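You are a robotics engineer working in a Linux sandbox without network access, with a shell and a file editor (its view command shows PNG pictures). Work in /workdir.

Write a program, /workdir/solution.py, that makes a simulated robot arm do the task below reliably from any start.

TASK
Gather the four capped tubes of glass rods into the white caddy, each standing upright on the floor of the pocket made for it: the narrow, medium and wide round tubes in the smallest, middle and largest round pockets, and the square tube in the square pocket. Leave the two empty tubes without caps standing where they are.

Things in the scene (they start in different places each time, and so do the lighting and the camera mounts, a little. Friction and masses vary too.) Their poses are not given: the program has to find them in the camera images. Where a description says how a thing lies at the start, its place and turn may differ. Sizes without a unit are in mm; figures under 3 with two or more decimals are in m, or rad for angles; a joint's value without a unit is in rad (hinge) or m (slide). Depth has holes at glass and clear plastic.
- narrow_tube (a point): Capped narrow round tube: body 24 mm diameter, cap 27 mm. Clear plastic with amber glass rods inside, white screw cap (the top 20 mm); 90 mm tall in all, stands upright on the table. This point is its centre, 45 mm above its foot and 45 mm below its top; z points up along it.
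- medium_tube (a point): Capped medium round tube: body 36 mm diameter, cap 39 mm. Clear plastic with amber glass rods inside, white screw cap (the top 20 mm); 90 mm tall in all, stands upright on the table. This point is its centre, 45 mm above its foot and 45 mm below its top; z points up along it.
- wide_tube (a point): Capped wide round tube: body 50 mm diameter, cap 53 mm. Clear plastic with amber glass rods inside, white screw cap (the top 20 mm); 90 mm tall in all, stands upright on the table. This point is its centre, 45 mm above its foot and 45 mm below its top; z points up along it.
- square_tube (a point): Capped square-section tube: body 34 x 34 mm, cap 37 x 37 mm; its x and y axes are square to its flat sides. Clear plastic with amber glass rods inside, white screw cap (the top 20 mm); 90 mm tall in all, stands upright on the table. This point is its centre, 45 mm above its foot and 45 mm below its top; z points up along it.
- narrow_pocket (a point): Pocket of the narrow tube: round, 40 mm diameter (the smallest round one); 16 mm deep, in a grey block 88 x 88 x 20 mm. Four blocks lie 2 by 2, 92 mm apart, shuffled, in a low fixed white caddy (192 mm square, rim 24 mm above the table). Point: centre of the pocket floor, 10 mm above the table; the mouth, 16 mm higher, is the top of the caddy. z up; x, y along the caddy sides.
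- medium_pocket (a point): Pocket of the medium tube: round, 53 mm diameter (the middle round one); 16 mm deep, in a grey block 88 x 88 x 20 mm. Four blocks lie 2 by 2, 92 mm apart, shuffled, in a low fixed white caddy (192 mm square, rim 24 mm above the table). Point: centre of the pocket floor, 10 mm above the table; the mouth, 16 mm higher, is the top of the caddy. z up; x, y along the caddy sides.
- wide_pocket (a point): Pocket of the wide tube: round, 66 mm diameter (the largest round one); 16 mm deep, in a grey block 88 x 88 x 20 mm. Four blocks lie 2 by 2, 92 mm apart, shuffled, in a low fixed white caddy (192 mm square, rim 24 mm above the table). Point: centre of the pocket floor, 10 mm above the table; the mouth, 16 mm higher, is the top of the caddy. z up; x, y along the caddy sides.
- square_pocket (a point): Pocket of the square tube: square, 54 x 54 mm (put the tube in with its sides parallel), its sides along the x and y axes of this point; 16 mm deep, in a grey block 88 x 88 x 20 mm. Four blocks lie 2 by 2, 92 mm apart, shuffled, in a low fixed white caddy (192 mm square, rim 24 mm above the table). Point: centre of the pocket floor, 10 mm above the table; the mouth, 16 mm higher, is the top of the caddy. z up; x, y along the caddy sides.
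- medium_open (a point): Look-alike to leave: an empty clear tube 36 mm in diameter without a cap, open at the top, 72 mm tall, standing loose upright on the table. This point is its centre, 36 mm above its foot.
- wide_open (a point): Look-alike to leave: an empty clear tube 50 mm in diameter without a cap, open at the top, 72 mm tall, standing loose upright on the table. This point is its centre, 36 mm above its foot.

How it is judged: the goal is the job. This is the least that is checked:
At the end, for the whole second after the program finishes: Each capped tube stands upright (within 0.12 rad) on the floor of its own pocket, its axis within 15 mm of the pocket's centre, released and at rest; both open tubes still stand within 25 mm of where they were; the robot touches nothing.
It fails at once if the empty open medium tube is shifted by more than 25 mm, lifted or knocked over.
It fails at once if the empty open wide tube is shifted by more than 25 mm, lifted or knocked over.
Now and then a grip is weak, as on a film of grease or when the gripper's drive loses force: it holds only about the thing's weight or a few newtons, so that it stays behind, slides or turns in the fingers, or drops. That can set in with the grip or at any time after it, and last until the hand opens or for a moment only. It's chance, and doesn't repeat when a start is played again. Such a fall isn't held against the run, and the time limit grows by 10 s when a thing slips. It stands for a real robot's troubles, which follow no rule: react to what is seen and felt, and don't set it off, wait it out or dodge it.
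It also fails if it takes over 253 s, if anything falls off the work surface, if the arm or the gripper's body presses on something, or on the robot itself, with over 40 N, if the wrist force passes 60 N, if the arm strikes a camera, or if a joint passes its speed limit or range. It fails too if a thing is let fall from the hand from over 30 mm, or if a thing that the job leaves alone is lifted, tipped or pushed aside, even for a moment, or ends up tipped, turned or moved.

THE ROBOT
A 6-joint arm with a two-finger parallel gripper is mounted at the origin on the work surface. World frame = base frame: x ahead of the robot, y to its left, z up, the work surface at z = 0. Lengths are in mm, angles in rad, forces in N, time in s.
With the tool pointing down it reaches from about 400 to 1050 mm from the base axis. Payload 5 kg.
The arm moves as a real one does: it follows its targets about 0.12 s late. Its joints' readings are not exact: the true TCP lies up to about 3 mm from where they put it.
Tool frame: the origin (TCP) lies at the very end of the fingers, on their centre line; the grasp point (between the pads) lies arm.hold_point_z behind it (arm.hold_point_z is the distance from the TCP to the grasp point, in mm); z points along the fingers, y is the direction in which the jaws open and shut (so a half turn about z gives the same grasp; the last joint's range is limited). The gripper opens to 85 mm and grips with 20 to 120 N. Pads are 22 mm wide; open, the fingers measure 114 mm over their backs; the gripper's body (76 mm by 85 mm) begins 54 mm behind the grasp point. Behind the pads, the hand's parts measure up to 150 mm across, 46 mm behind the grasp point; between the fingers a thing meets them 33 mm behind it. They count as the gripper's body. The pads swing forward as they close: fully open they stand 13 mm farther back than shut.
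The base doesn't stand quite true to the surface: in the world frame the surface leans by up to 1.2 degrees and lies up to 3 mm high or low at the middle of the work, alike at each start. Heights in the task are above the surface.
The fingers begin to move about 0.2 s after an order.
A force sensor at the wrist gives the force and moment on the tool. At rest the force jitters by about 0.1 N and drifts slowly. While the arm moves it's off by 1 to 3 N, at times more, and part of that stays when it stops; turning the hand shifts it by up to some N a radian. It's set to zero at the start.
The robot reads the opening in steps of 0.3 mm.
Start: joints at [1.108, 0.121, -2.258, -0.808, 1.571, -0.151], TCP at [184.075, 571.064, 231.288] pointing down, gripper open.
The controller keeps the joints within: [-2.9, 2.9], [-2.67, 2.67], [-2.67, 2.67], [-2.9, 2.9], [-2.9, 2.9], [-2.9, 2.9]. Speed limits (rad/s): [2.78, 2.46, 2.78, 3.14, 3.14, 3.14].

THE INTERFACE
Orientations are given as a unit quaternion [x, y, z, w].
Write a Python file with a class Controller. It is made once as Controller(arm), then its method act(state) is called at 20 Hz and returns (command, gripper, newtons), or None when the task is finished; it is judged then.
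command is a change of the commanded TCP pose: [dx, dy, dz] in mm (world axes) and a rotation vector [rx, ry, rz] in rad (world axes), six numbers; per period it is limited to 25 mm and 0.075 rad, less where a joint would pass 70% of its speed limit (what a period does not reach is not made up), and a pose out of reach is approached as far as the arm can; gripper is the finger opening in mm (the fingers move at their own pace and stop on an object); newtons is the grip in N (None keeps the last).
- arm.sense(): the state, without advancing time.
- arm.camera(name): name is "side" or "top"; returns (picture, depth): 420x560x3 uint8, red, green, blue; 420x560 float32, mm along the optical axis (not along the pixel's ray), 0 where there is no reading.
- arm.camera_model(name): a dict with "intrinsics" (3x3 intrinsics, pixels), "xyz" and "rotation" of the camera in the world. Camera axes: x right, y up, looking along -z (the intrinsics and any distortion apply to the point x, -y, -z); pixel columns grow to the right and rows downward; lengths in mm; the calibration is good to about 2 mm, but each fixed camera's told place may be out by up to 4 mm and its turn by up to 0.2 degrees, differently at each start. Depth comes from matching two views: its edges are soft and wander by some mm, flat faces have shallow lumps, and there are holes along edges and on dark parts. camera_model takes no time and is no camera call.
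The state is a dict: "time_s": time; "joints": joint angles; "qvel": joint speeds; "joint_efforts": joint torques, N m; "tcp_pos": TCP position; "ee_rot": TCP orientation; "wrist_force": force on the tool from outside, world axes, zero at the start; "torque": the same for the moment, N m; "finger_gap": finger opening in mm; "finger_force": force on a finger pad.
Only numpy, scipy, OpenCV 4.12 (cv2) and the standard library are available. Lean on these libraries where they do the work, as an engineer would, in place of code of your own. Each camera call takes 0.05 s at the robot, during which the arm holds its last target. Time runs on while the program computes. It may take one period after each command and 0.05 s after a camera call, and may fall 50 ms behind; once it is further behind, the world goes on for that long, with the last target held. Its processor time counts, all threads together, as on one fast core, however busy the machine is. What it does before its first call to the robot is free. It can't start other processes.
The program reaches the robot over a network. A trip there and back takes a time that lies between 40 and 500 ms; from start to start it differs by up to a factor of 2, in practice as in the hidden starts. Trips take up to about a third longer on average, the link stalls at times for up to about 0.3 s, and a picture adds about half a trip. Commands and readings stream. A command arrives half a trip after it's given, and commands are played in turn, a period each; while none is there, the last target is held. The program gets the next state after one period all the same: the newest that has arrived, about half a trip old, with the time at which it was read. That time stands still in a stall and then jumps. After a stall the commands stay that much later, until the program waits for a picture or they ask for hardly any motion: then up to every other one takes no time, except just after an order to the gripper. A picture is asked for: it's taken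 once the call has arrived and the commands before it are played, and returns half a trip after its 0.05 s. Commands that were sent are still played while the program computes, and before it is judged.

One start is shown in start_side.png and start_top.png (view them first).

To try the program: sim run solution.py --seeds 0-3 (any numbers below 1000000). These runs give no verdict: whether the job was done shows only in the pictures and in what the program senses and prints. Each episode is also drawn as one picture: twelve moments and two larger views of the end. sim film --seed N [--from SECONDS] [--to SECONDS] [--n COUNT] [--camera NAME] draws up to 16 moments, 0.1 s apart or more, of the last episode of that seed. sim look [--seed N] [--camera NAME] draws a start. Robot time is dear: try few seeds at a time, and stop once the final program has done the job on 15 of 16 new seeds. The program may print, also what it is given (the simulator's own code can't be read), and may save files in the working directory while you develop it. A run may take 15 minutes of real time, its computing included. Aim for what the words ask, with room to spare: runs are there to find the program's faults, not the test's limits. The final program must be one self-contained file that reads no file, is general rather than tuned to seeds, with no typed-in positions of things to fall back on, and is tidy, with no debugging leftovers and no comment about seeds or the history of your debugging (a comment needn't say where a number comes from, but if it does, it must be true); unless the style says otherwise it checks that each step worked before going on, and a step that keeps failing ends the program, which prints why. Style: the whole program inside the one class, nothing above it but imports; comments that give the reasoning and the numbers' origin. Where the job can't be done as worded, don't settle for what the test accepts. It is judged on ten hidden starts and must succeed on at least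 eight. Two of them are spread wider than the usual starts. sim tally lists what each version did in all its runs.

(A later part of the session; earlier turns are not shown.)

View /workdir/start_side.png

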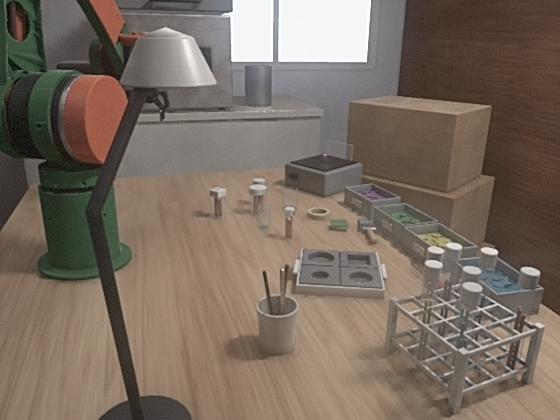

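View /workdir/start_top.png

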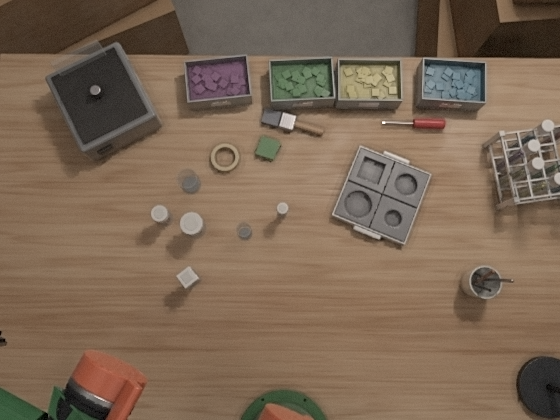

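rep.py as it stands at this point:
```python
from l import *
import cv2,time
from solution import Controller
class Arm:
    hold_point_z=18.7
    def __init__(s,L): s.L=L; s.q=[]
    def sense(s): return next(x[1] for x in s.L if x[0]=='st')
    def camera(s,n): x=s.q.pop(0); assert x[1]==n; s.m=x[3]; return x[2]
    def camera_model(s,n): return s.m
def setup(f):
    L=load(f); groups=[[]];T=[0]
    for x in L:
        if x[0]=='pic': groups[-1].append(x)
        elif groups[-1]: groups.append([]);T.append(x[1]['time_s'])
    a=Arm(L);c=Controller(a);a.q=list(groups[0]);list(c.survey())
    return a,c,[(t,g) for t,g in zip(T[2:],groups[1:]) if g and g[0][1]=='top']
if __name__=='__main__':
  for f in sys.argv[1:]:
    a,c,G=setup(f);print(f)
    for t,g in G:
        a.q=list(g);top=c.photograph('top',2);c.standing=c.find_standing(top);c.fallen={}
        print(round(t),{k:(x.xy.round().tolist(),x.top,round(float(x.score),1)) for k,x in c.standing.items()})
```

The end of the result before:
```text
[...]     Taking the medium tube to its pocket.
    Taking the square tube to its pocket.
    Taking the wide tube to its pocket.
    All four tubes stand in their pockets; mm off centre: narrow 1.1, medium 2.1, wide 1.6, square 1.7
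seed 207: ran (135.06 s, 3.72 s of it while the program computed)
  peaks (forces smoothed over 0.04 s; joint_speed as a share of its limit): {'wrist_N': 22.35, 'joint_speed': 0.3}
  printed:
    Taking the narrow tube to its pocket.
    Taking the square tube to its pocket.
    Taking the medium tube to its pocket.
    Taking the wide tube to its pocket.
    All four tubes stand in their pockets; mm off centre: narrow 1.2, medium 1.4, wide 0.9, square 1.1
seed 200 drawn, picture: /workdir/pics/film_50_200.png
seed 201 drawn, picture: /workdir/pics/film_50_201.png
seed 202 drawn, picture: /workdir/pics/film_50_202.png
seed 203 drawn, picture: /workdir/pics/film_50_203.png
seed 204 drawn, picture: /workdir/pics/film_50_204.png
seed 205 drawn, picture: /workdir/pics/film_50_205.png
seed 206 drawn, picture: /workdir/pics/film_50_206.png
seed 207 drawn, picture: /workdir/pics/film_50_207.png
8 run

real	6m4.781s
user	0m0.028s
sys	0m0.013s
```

```bash
cd /workdir; sim run solution.py --seeds 208-215
```

```text
seed 208: ran (142.24 s, 3.08 s of it while the program computed)
  peaks (forces smoothed over 0.04 s; joint_speed as a share of its limit): {'wrist_N': 20.48, 'joint_speed': 0.33}
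  printed:
    Taking the narrow tube to its pocket.
    Taking the wide tube to its pocket.
    The grip on the wide tube is weak; gripping again.
    Taking the square tube to its pocket.
    Taking the medium tube to its pocket.
    All four tubes stand in their pockets; mm off centre: narrow 1.4, medium 0.4, wide 0.4, square 2.4
seed 209: ran (149.72 s, 4.18 s of it while the program computed)
  peaks (forces smoothed over 0.04 s; joint_speed as a share of its limit): {'wrist_N': 22.86, 'joint_speed': 0.31}
  printed:
    Taking the square tube to its pocket.
    Taking the wide tube to its pocket.
    Taking the medium tube to its pocket.
    Taking the narrow tube to its pocket.
    All four tubes stand in their pockets; mm off centre: narrow 0.7, medium 0.7, wide 1.2, square 1.5
seed 210: ran (197.03 s, 5.46 s of it while the program computed)
  peaks (forces smoothed over 0.04 s; joint_speed as a share of its limit): {'wrist_N': 17.7, 'joint_speed': 0.28}
  printed:
    Taking the square tube to its pocket.
    Taking the wide tube to its pocket.
    Taking the narrow tube to its pocket.
    Taking the medium tube to its pocket.
    The medium tube did not come up properly.
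    The medium tube hangs 6 mm off; allowing for it.
    The medium tube hangs 11 mm off; allowing for it.
    Taking the medium tube to its pocket.
    The medium tube slipped or touched something on the way.
    The medium tube hangs 7 mm off; allowing for it.
    Taking the medium tube to its pocket.
    All four tubes stand in their pockets; mm off centre: narrow 2.2, medium 2.9, wide 1.7, square 0.9
seed 211: ran (187.73 s, 4.49 s of it while the program computed)
  peaks (forces smoothed over 0.04 s; joint_speed as a share of its limit): {'wrist_N': 22.14, 'joint_speed': 0.3}
  printed:
    Taking the wide tube to its pocket.
    Taking the medium tube to its pocket.
    The medium tube did not come up properly.
    Taking the medium tube to its pocket.
    The medium tube did not come up properly.
    Taking the medium tube to its pocket.
    Taking the narrow tube to its pocket.
    Taking the square tube to its pocket.
    All four tubes stand in their pockets; mm off centre: narrow 1.6, medium 0.9, wide 0.3, square 1.0
seed 212: ran (166.67 s, 3.36 s of it while the program computed)
  peaks (forces smoothed over 0.04 s; joint_speed as a share of its limit): {'wrist_N': 15.42, 'joint_speed': 0.3}
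  printed:
    Taking the wide tube to its pocket.
    Taking the square tube to its pocket.
    Taking the medium tube to its pocket.
    The medium tube slipped or touched something on the way.
    The medium tube hangs 8 mm off; allowing for it.
    Taking the medium tube to its pocket.
    Taking the narrow tube to its pocket.
    All four tubes stand in their pockets; mm off centre: narrow 1.2, medium 0.9, wide 0.7, square 0.6
seed 213: ran (138.63 s, 3.52 s of it while the program computed)
  peaks (forces smoothed over 0.04 s; joint_speed as a share of its limit): {'wrist_N': 18.29, 'joint_speed': 0.3}
  printed:
    Taking the medium tube to its pocket.
    Taking the square tube to its pocket.
    Taking the narrow tube to its pocket.
    Taking the wide tube to its pocket.
    All four tubes stand in their pockets; mm off centre: narrow 0.8, medium 1.5, wide 2.0, square 1.1
seed 214: ran (144.59 s, 4.3 s of it while the program computed)
  peaks (forces smoothed over 0.04 s; joint_speed as a share of its limit): {'wrist_N': 11.06, 'joint_speed': 0.37}
  printed:
    Taking the medium tube to its pocket.
    Taking the wide tube to its pocket.
    Taking the narrow tube to its pocket.
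    Taking the square tube to its pocket.
    The square tube hangs 6 mm off; allowing for it.
    All four tubes stand in their pockets; mm off centre: narrow 1.9, medium 3.2, wide 2.2, square 1.0
seed 215: ran (171.61 s, 3.79 s of it while the program computed)
  peaks (forces smoothed over 0.04 s; joint_speed as a share of its limit): {'wrist_N': 23.97, 'joint_speed': 0.33}
  printed:
    Taking the medium tube to its pocket.
    The grip on the medium tube is weak; gripping again.
    Taking the square tube to its pocket.
    The square tube hangs 5 mm off; allowing for it.
    Taking the narrow tube to its pocket.
    Taking the wide tube to its pocket.
    All four tubes stand in their pockets; mm off centre: narrow 2.0, medium 3.0, wide 0.8, square 5.4
seed 208 drawn, picture: /workdir/pics/film_58_208.png
seed 209 drawn, picture: /workdir/pics/film_58_209.png
seed 210 drawn, picture: /workdir/pics/film_58_210.png
seed 211 drawn, picture: /workdir/pics/film_58_211.png
seed 212 drawn, picture: /workdir/pics/film_58_212.png
seed 213 drawn, picture: /workdir/pics/film_58_213.png
seed 214 drawn, picture: /workdir/pics/film_58_214.png
seed 215 drawn, picture: /workdir/pics/film_58_215.png
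8 run
```

```bash
cd /workdir; for s in $(seq 200 215); do sim film --seed $s --n 2 --camera top; done > fl.txt; head -2 fl.txt; python3 - <<'E'
import cv2,numpy as np
fs=[l.split()[-1] for l in open('fl.txt')]
ims=[cv2.imread(f) for f in fs];print(ims[0].shape)
o=[]
for s,im in zip(range(200,216),ims):
    w=im.shape[1]//2;a,b=im[:450,:w],im[:450,w:]
    t=np.hstack([a[100:335,80:500],b[100:335,80:500]]).copy();cv2.putText(t,str(s),(3,228),0,.6,(0,255,255),2);o.append(t)
for n,k in (('a.png',0),('b.png',8)): cv2.imwrite(n,np.vstack([np.hstack(o[k+i:k+i+2]) for i in range(0,8,2)]))
E
sim tally
```

View /workdir/a.png

View /workdir/b.png

```text
picture: /workdir/pics/part_3_200.png
picture: /workdir/pics/part_4_201.png
(450, 1200, 3)
version 1, grab.py: 6 runs, on seeds 0-5; peak wrist force 0 N, highest fall 0 mm, largest shift of a thing to be left alone 0 mm
version 2, dev.py: 2 runs, on seeds 0-1; peak wrist force 62 N, highest fall 3 mm, largest shift of a thing to be left alone 0 mm
version 3, kin.py: 1 runs, on seeds 2; peak wrist force 4 N, highest fall 0 mm, largest shift of a thing to be left alone 0 mm
version 4, dev.py: 4 runs, on seeds 0-3; peak wrist force 47 N, highest fall 16 mm, largest shift of a thing to be left alone 0 mm
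version 5, dev.py: 4 runs, on seeds 4-7; peak wrist force 24 N, highest fall 0 mm, largest shift of a thing to be left alone 0 mm
version 6, devt.py: 4 runs, on seeds 8-11; peak wrist force 60 N, highest fall 28 mm, largest shift of a thing to be left alone 3 mm
version 7, devt.py: 4 runs, on seeds 12-15; peak wrist force 5 N, highest fall 0 mm, largest shift of a thing to be left alone 0 mm
version 8, devc.py: 4 runs, on seeds 16-19; peak wrist force 57 N, highest fall 0 mm, largest shift of a thing to be left alone 2 mm
version 9, devt.py: 4 runs, on seeds 12-15; peak wrist force 54 N, highest fall 22 mm, largest shift of a thing to be left alone 24 mm
version 10, solution.py: 8 runs, on seeds 100-107; peak wrist force 32 N, highest fall 0 mm, largest shift of a thing to be left alone 0 mm
version 11, dev.py: 1 runs, on seeds 100; peak wrist force 28 N, highest fall 0 mm, largest shift of a thing to be left alone 0 mm
version 12, solution.py as it stands: 16 runs, on seeds 200-215; peak wrist force 25 N, highest fall 0 mm, largest shift of a thing to be left alone 0 mm
```

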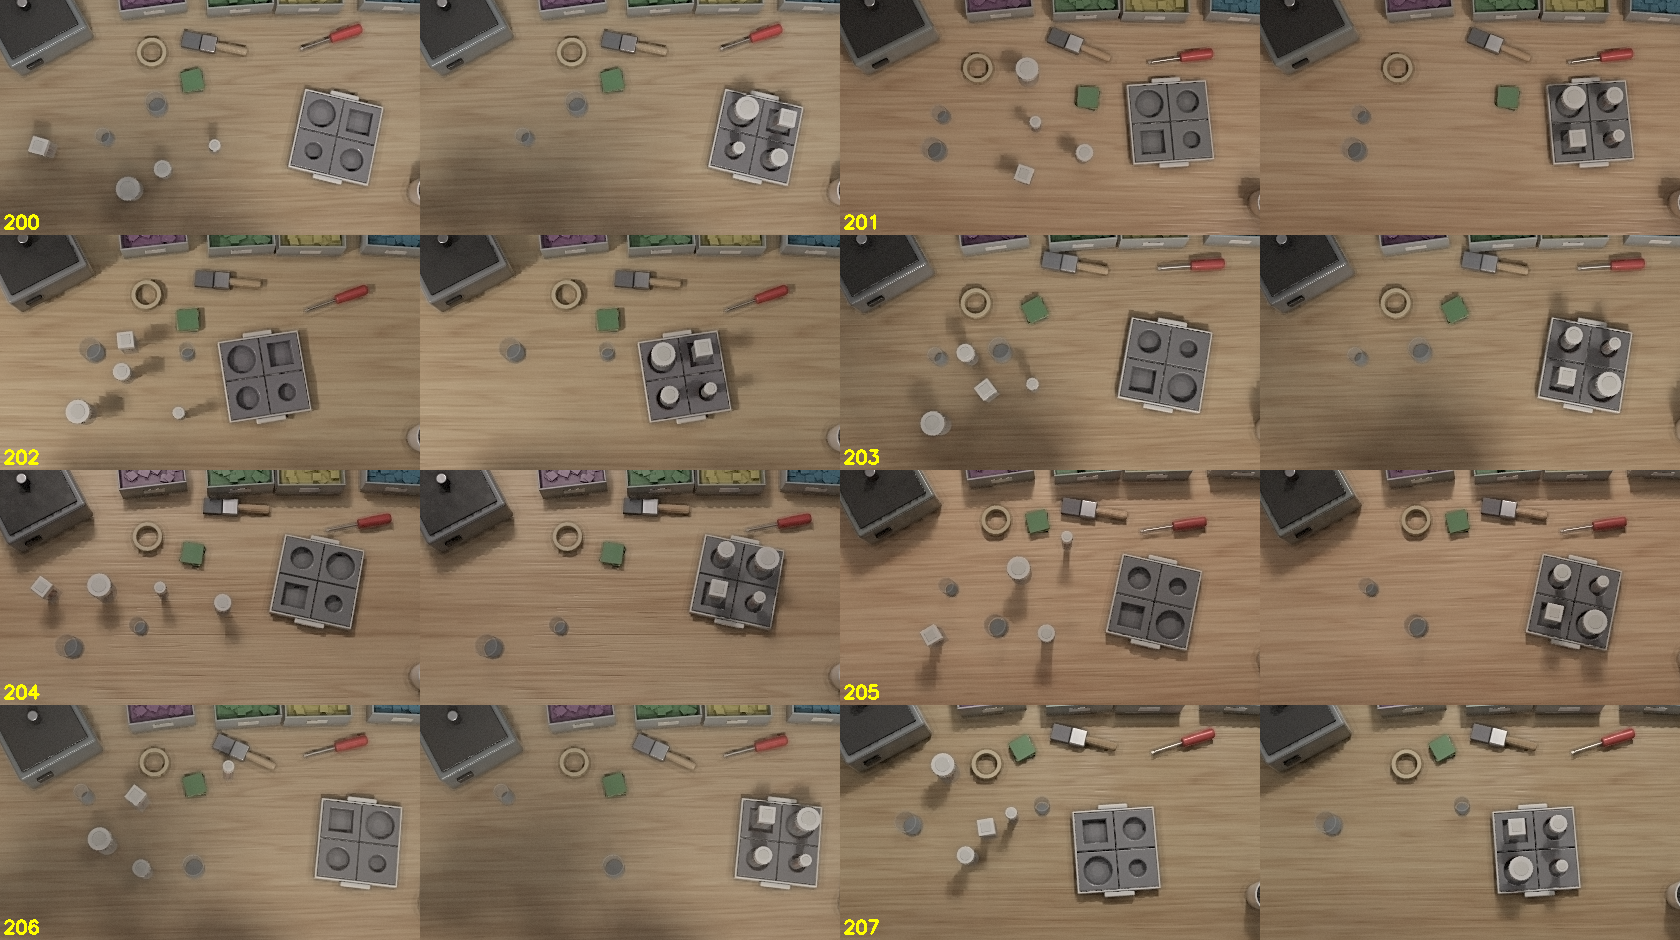

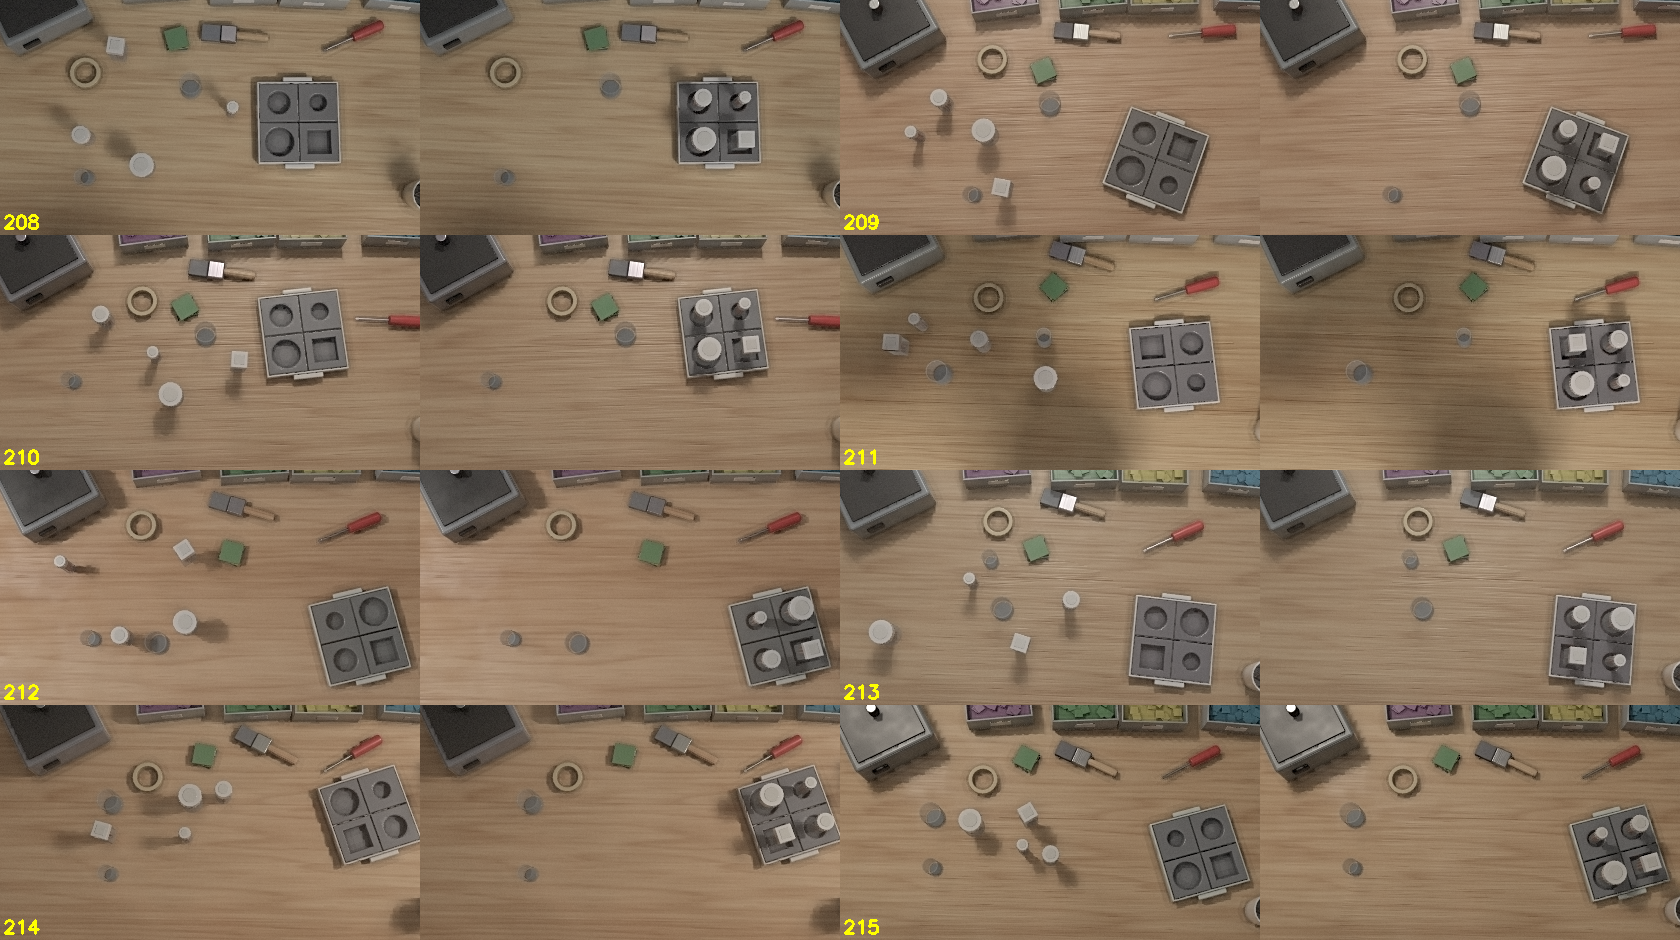

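```bash
cd /workdir; cat > sh.py <<'E'
from rep import *
for f in sorted(glob.glob('data/r2073*.pkl')):
    L=load(f);prev=None;t=0;last=-9;O=[]
    for x in L:
        if x[0]=='st':t=x[1]['time_s']
        elif x[1]=='top' and t>last+5:
            last=t;im=np.ascontiguousarray(x[2][0][95:325,130:540,::-1]);cv2.putText(im,'%d'%t,(3,222),0,.6,(0,255,255),2);O.append(im)
    O=O[1:10]
    while len(O)<9:O.append(O[0]*0)
    cv2.imwrite('s_%s.png'%f[-8:-4],np.vstack([np.hstack(O[i:i+3]) for i in (0,3,6)]))
a=[cv2.imread(f) for f in sorted(glob.glob('s_*.png'))];cv2.imwrite('a.png',np.vstack(a[:2]));cv2.imwrite('b.png',np.vstack(a[2:]))
E
python3 sh.py; ls s_*
```

View /workdir/a.png

View /workdir/b.png

```text
s_1016.png
s_1017.png
s_1018.png
s_1020.png
```

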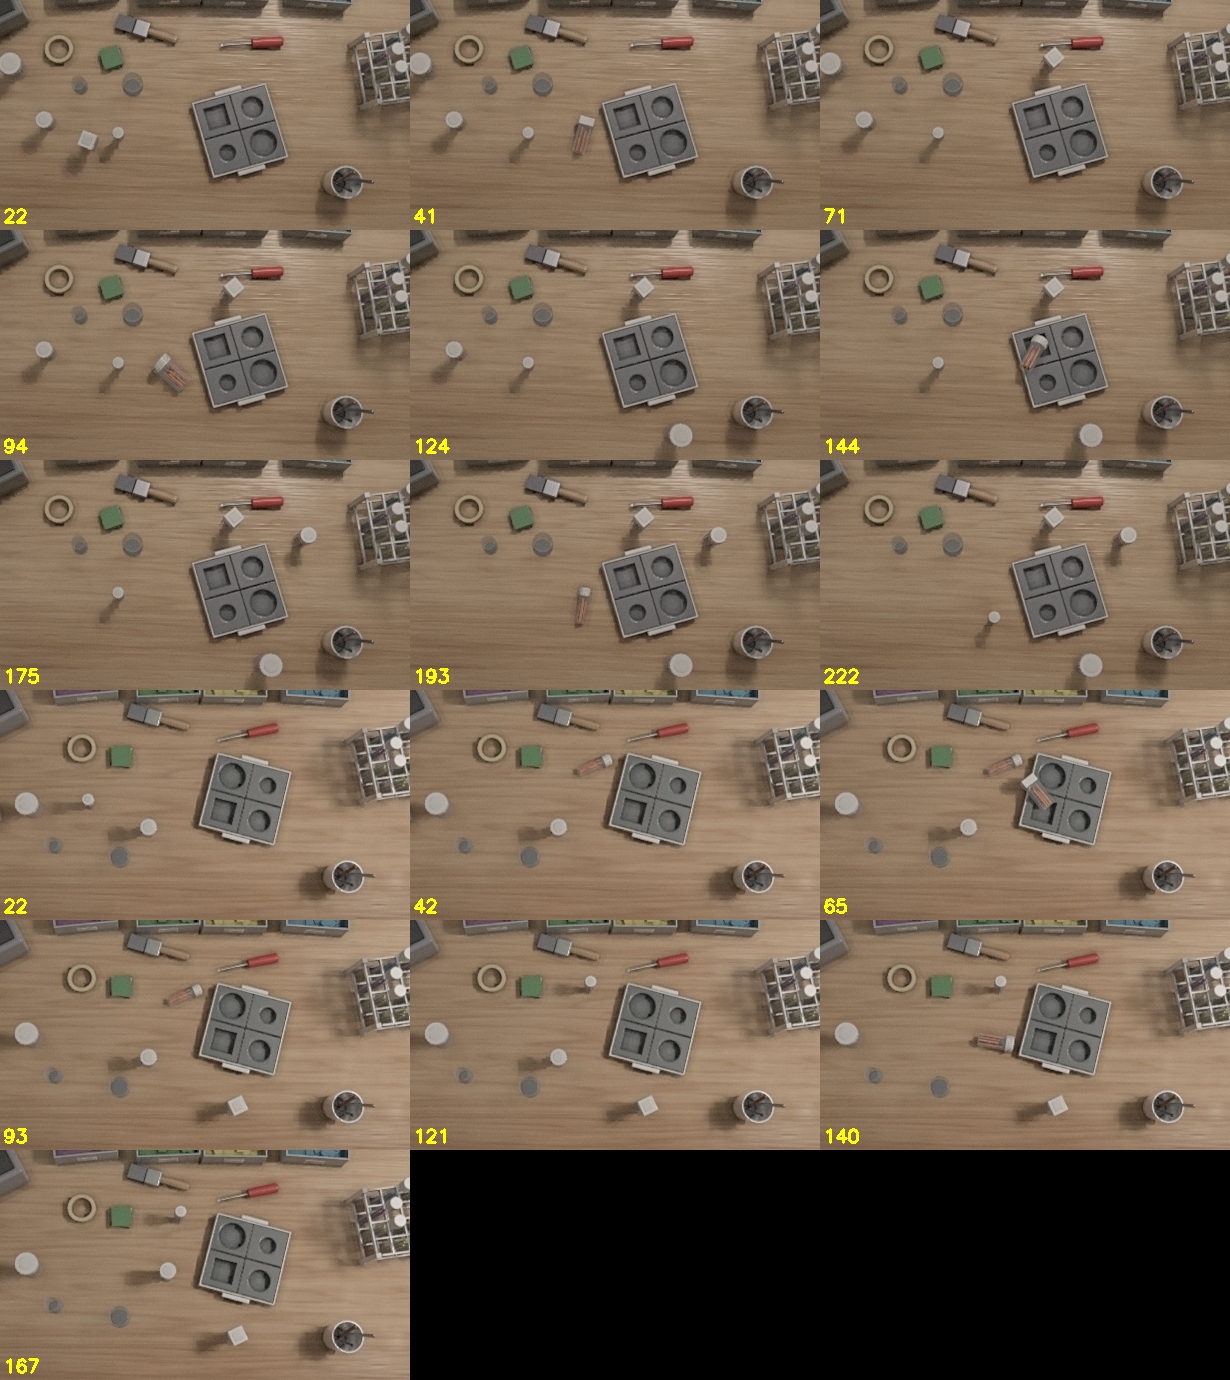

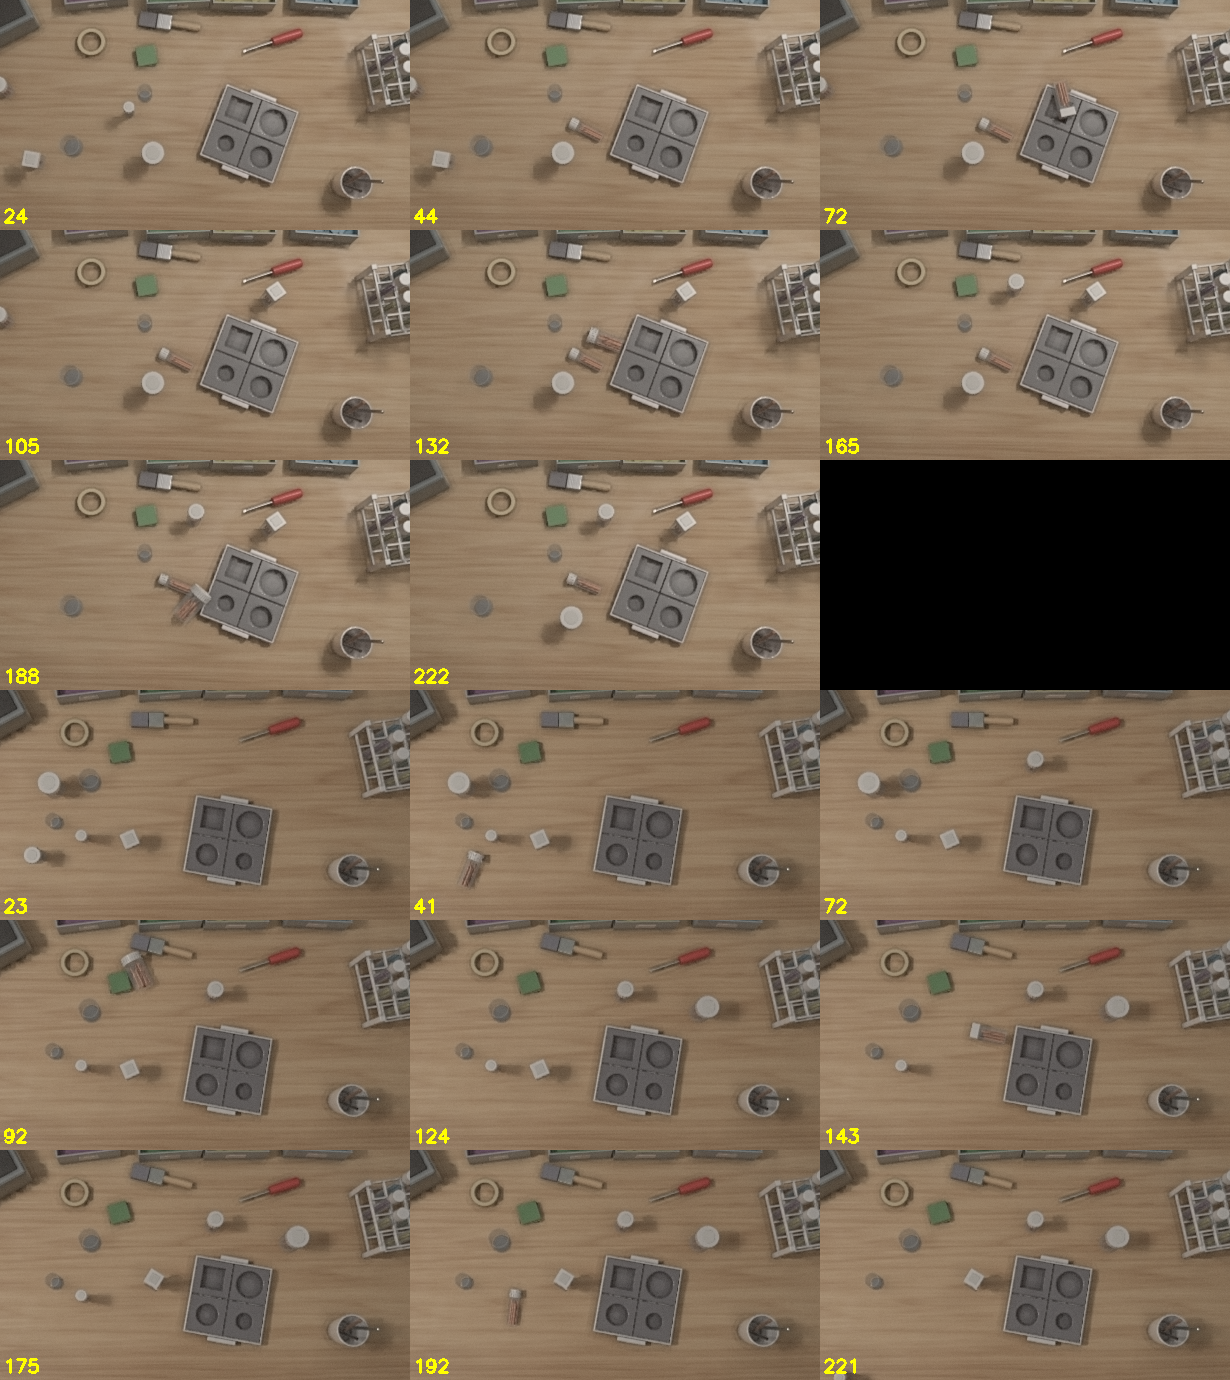

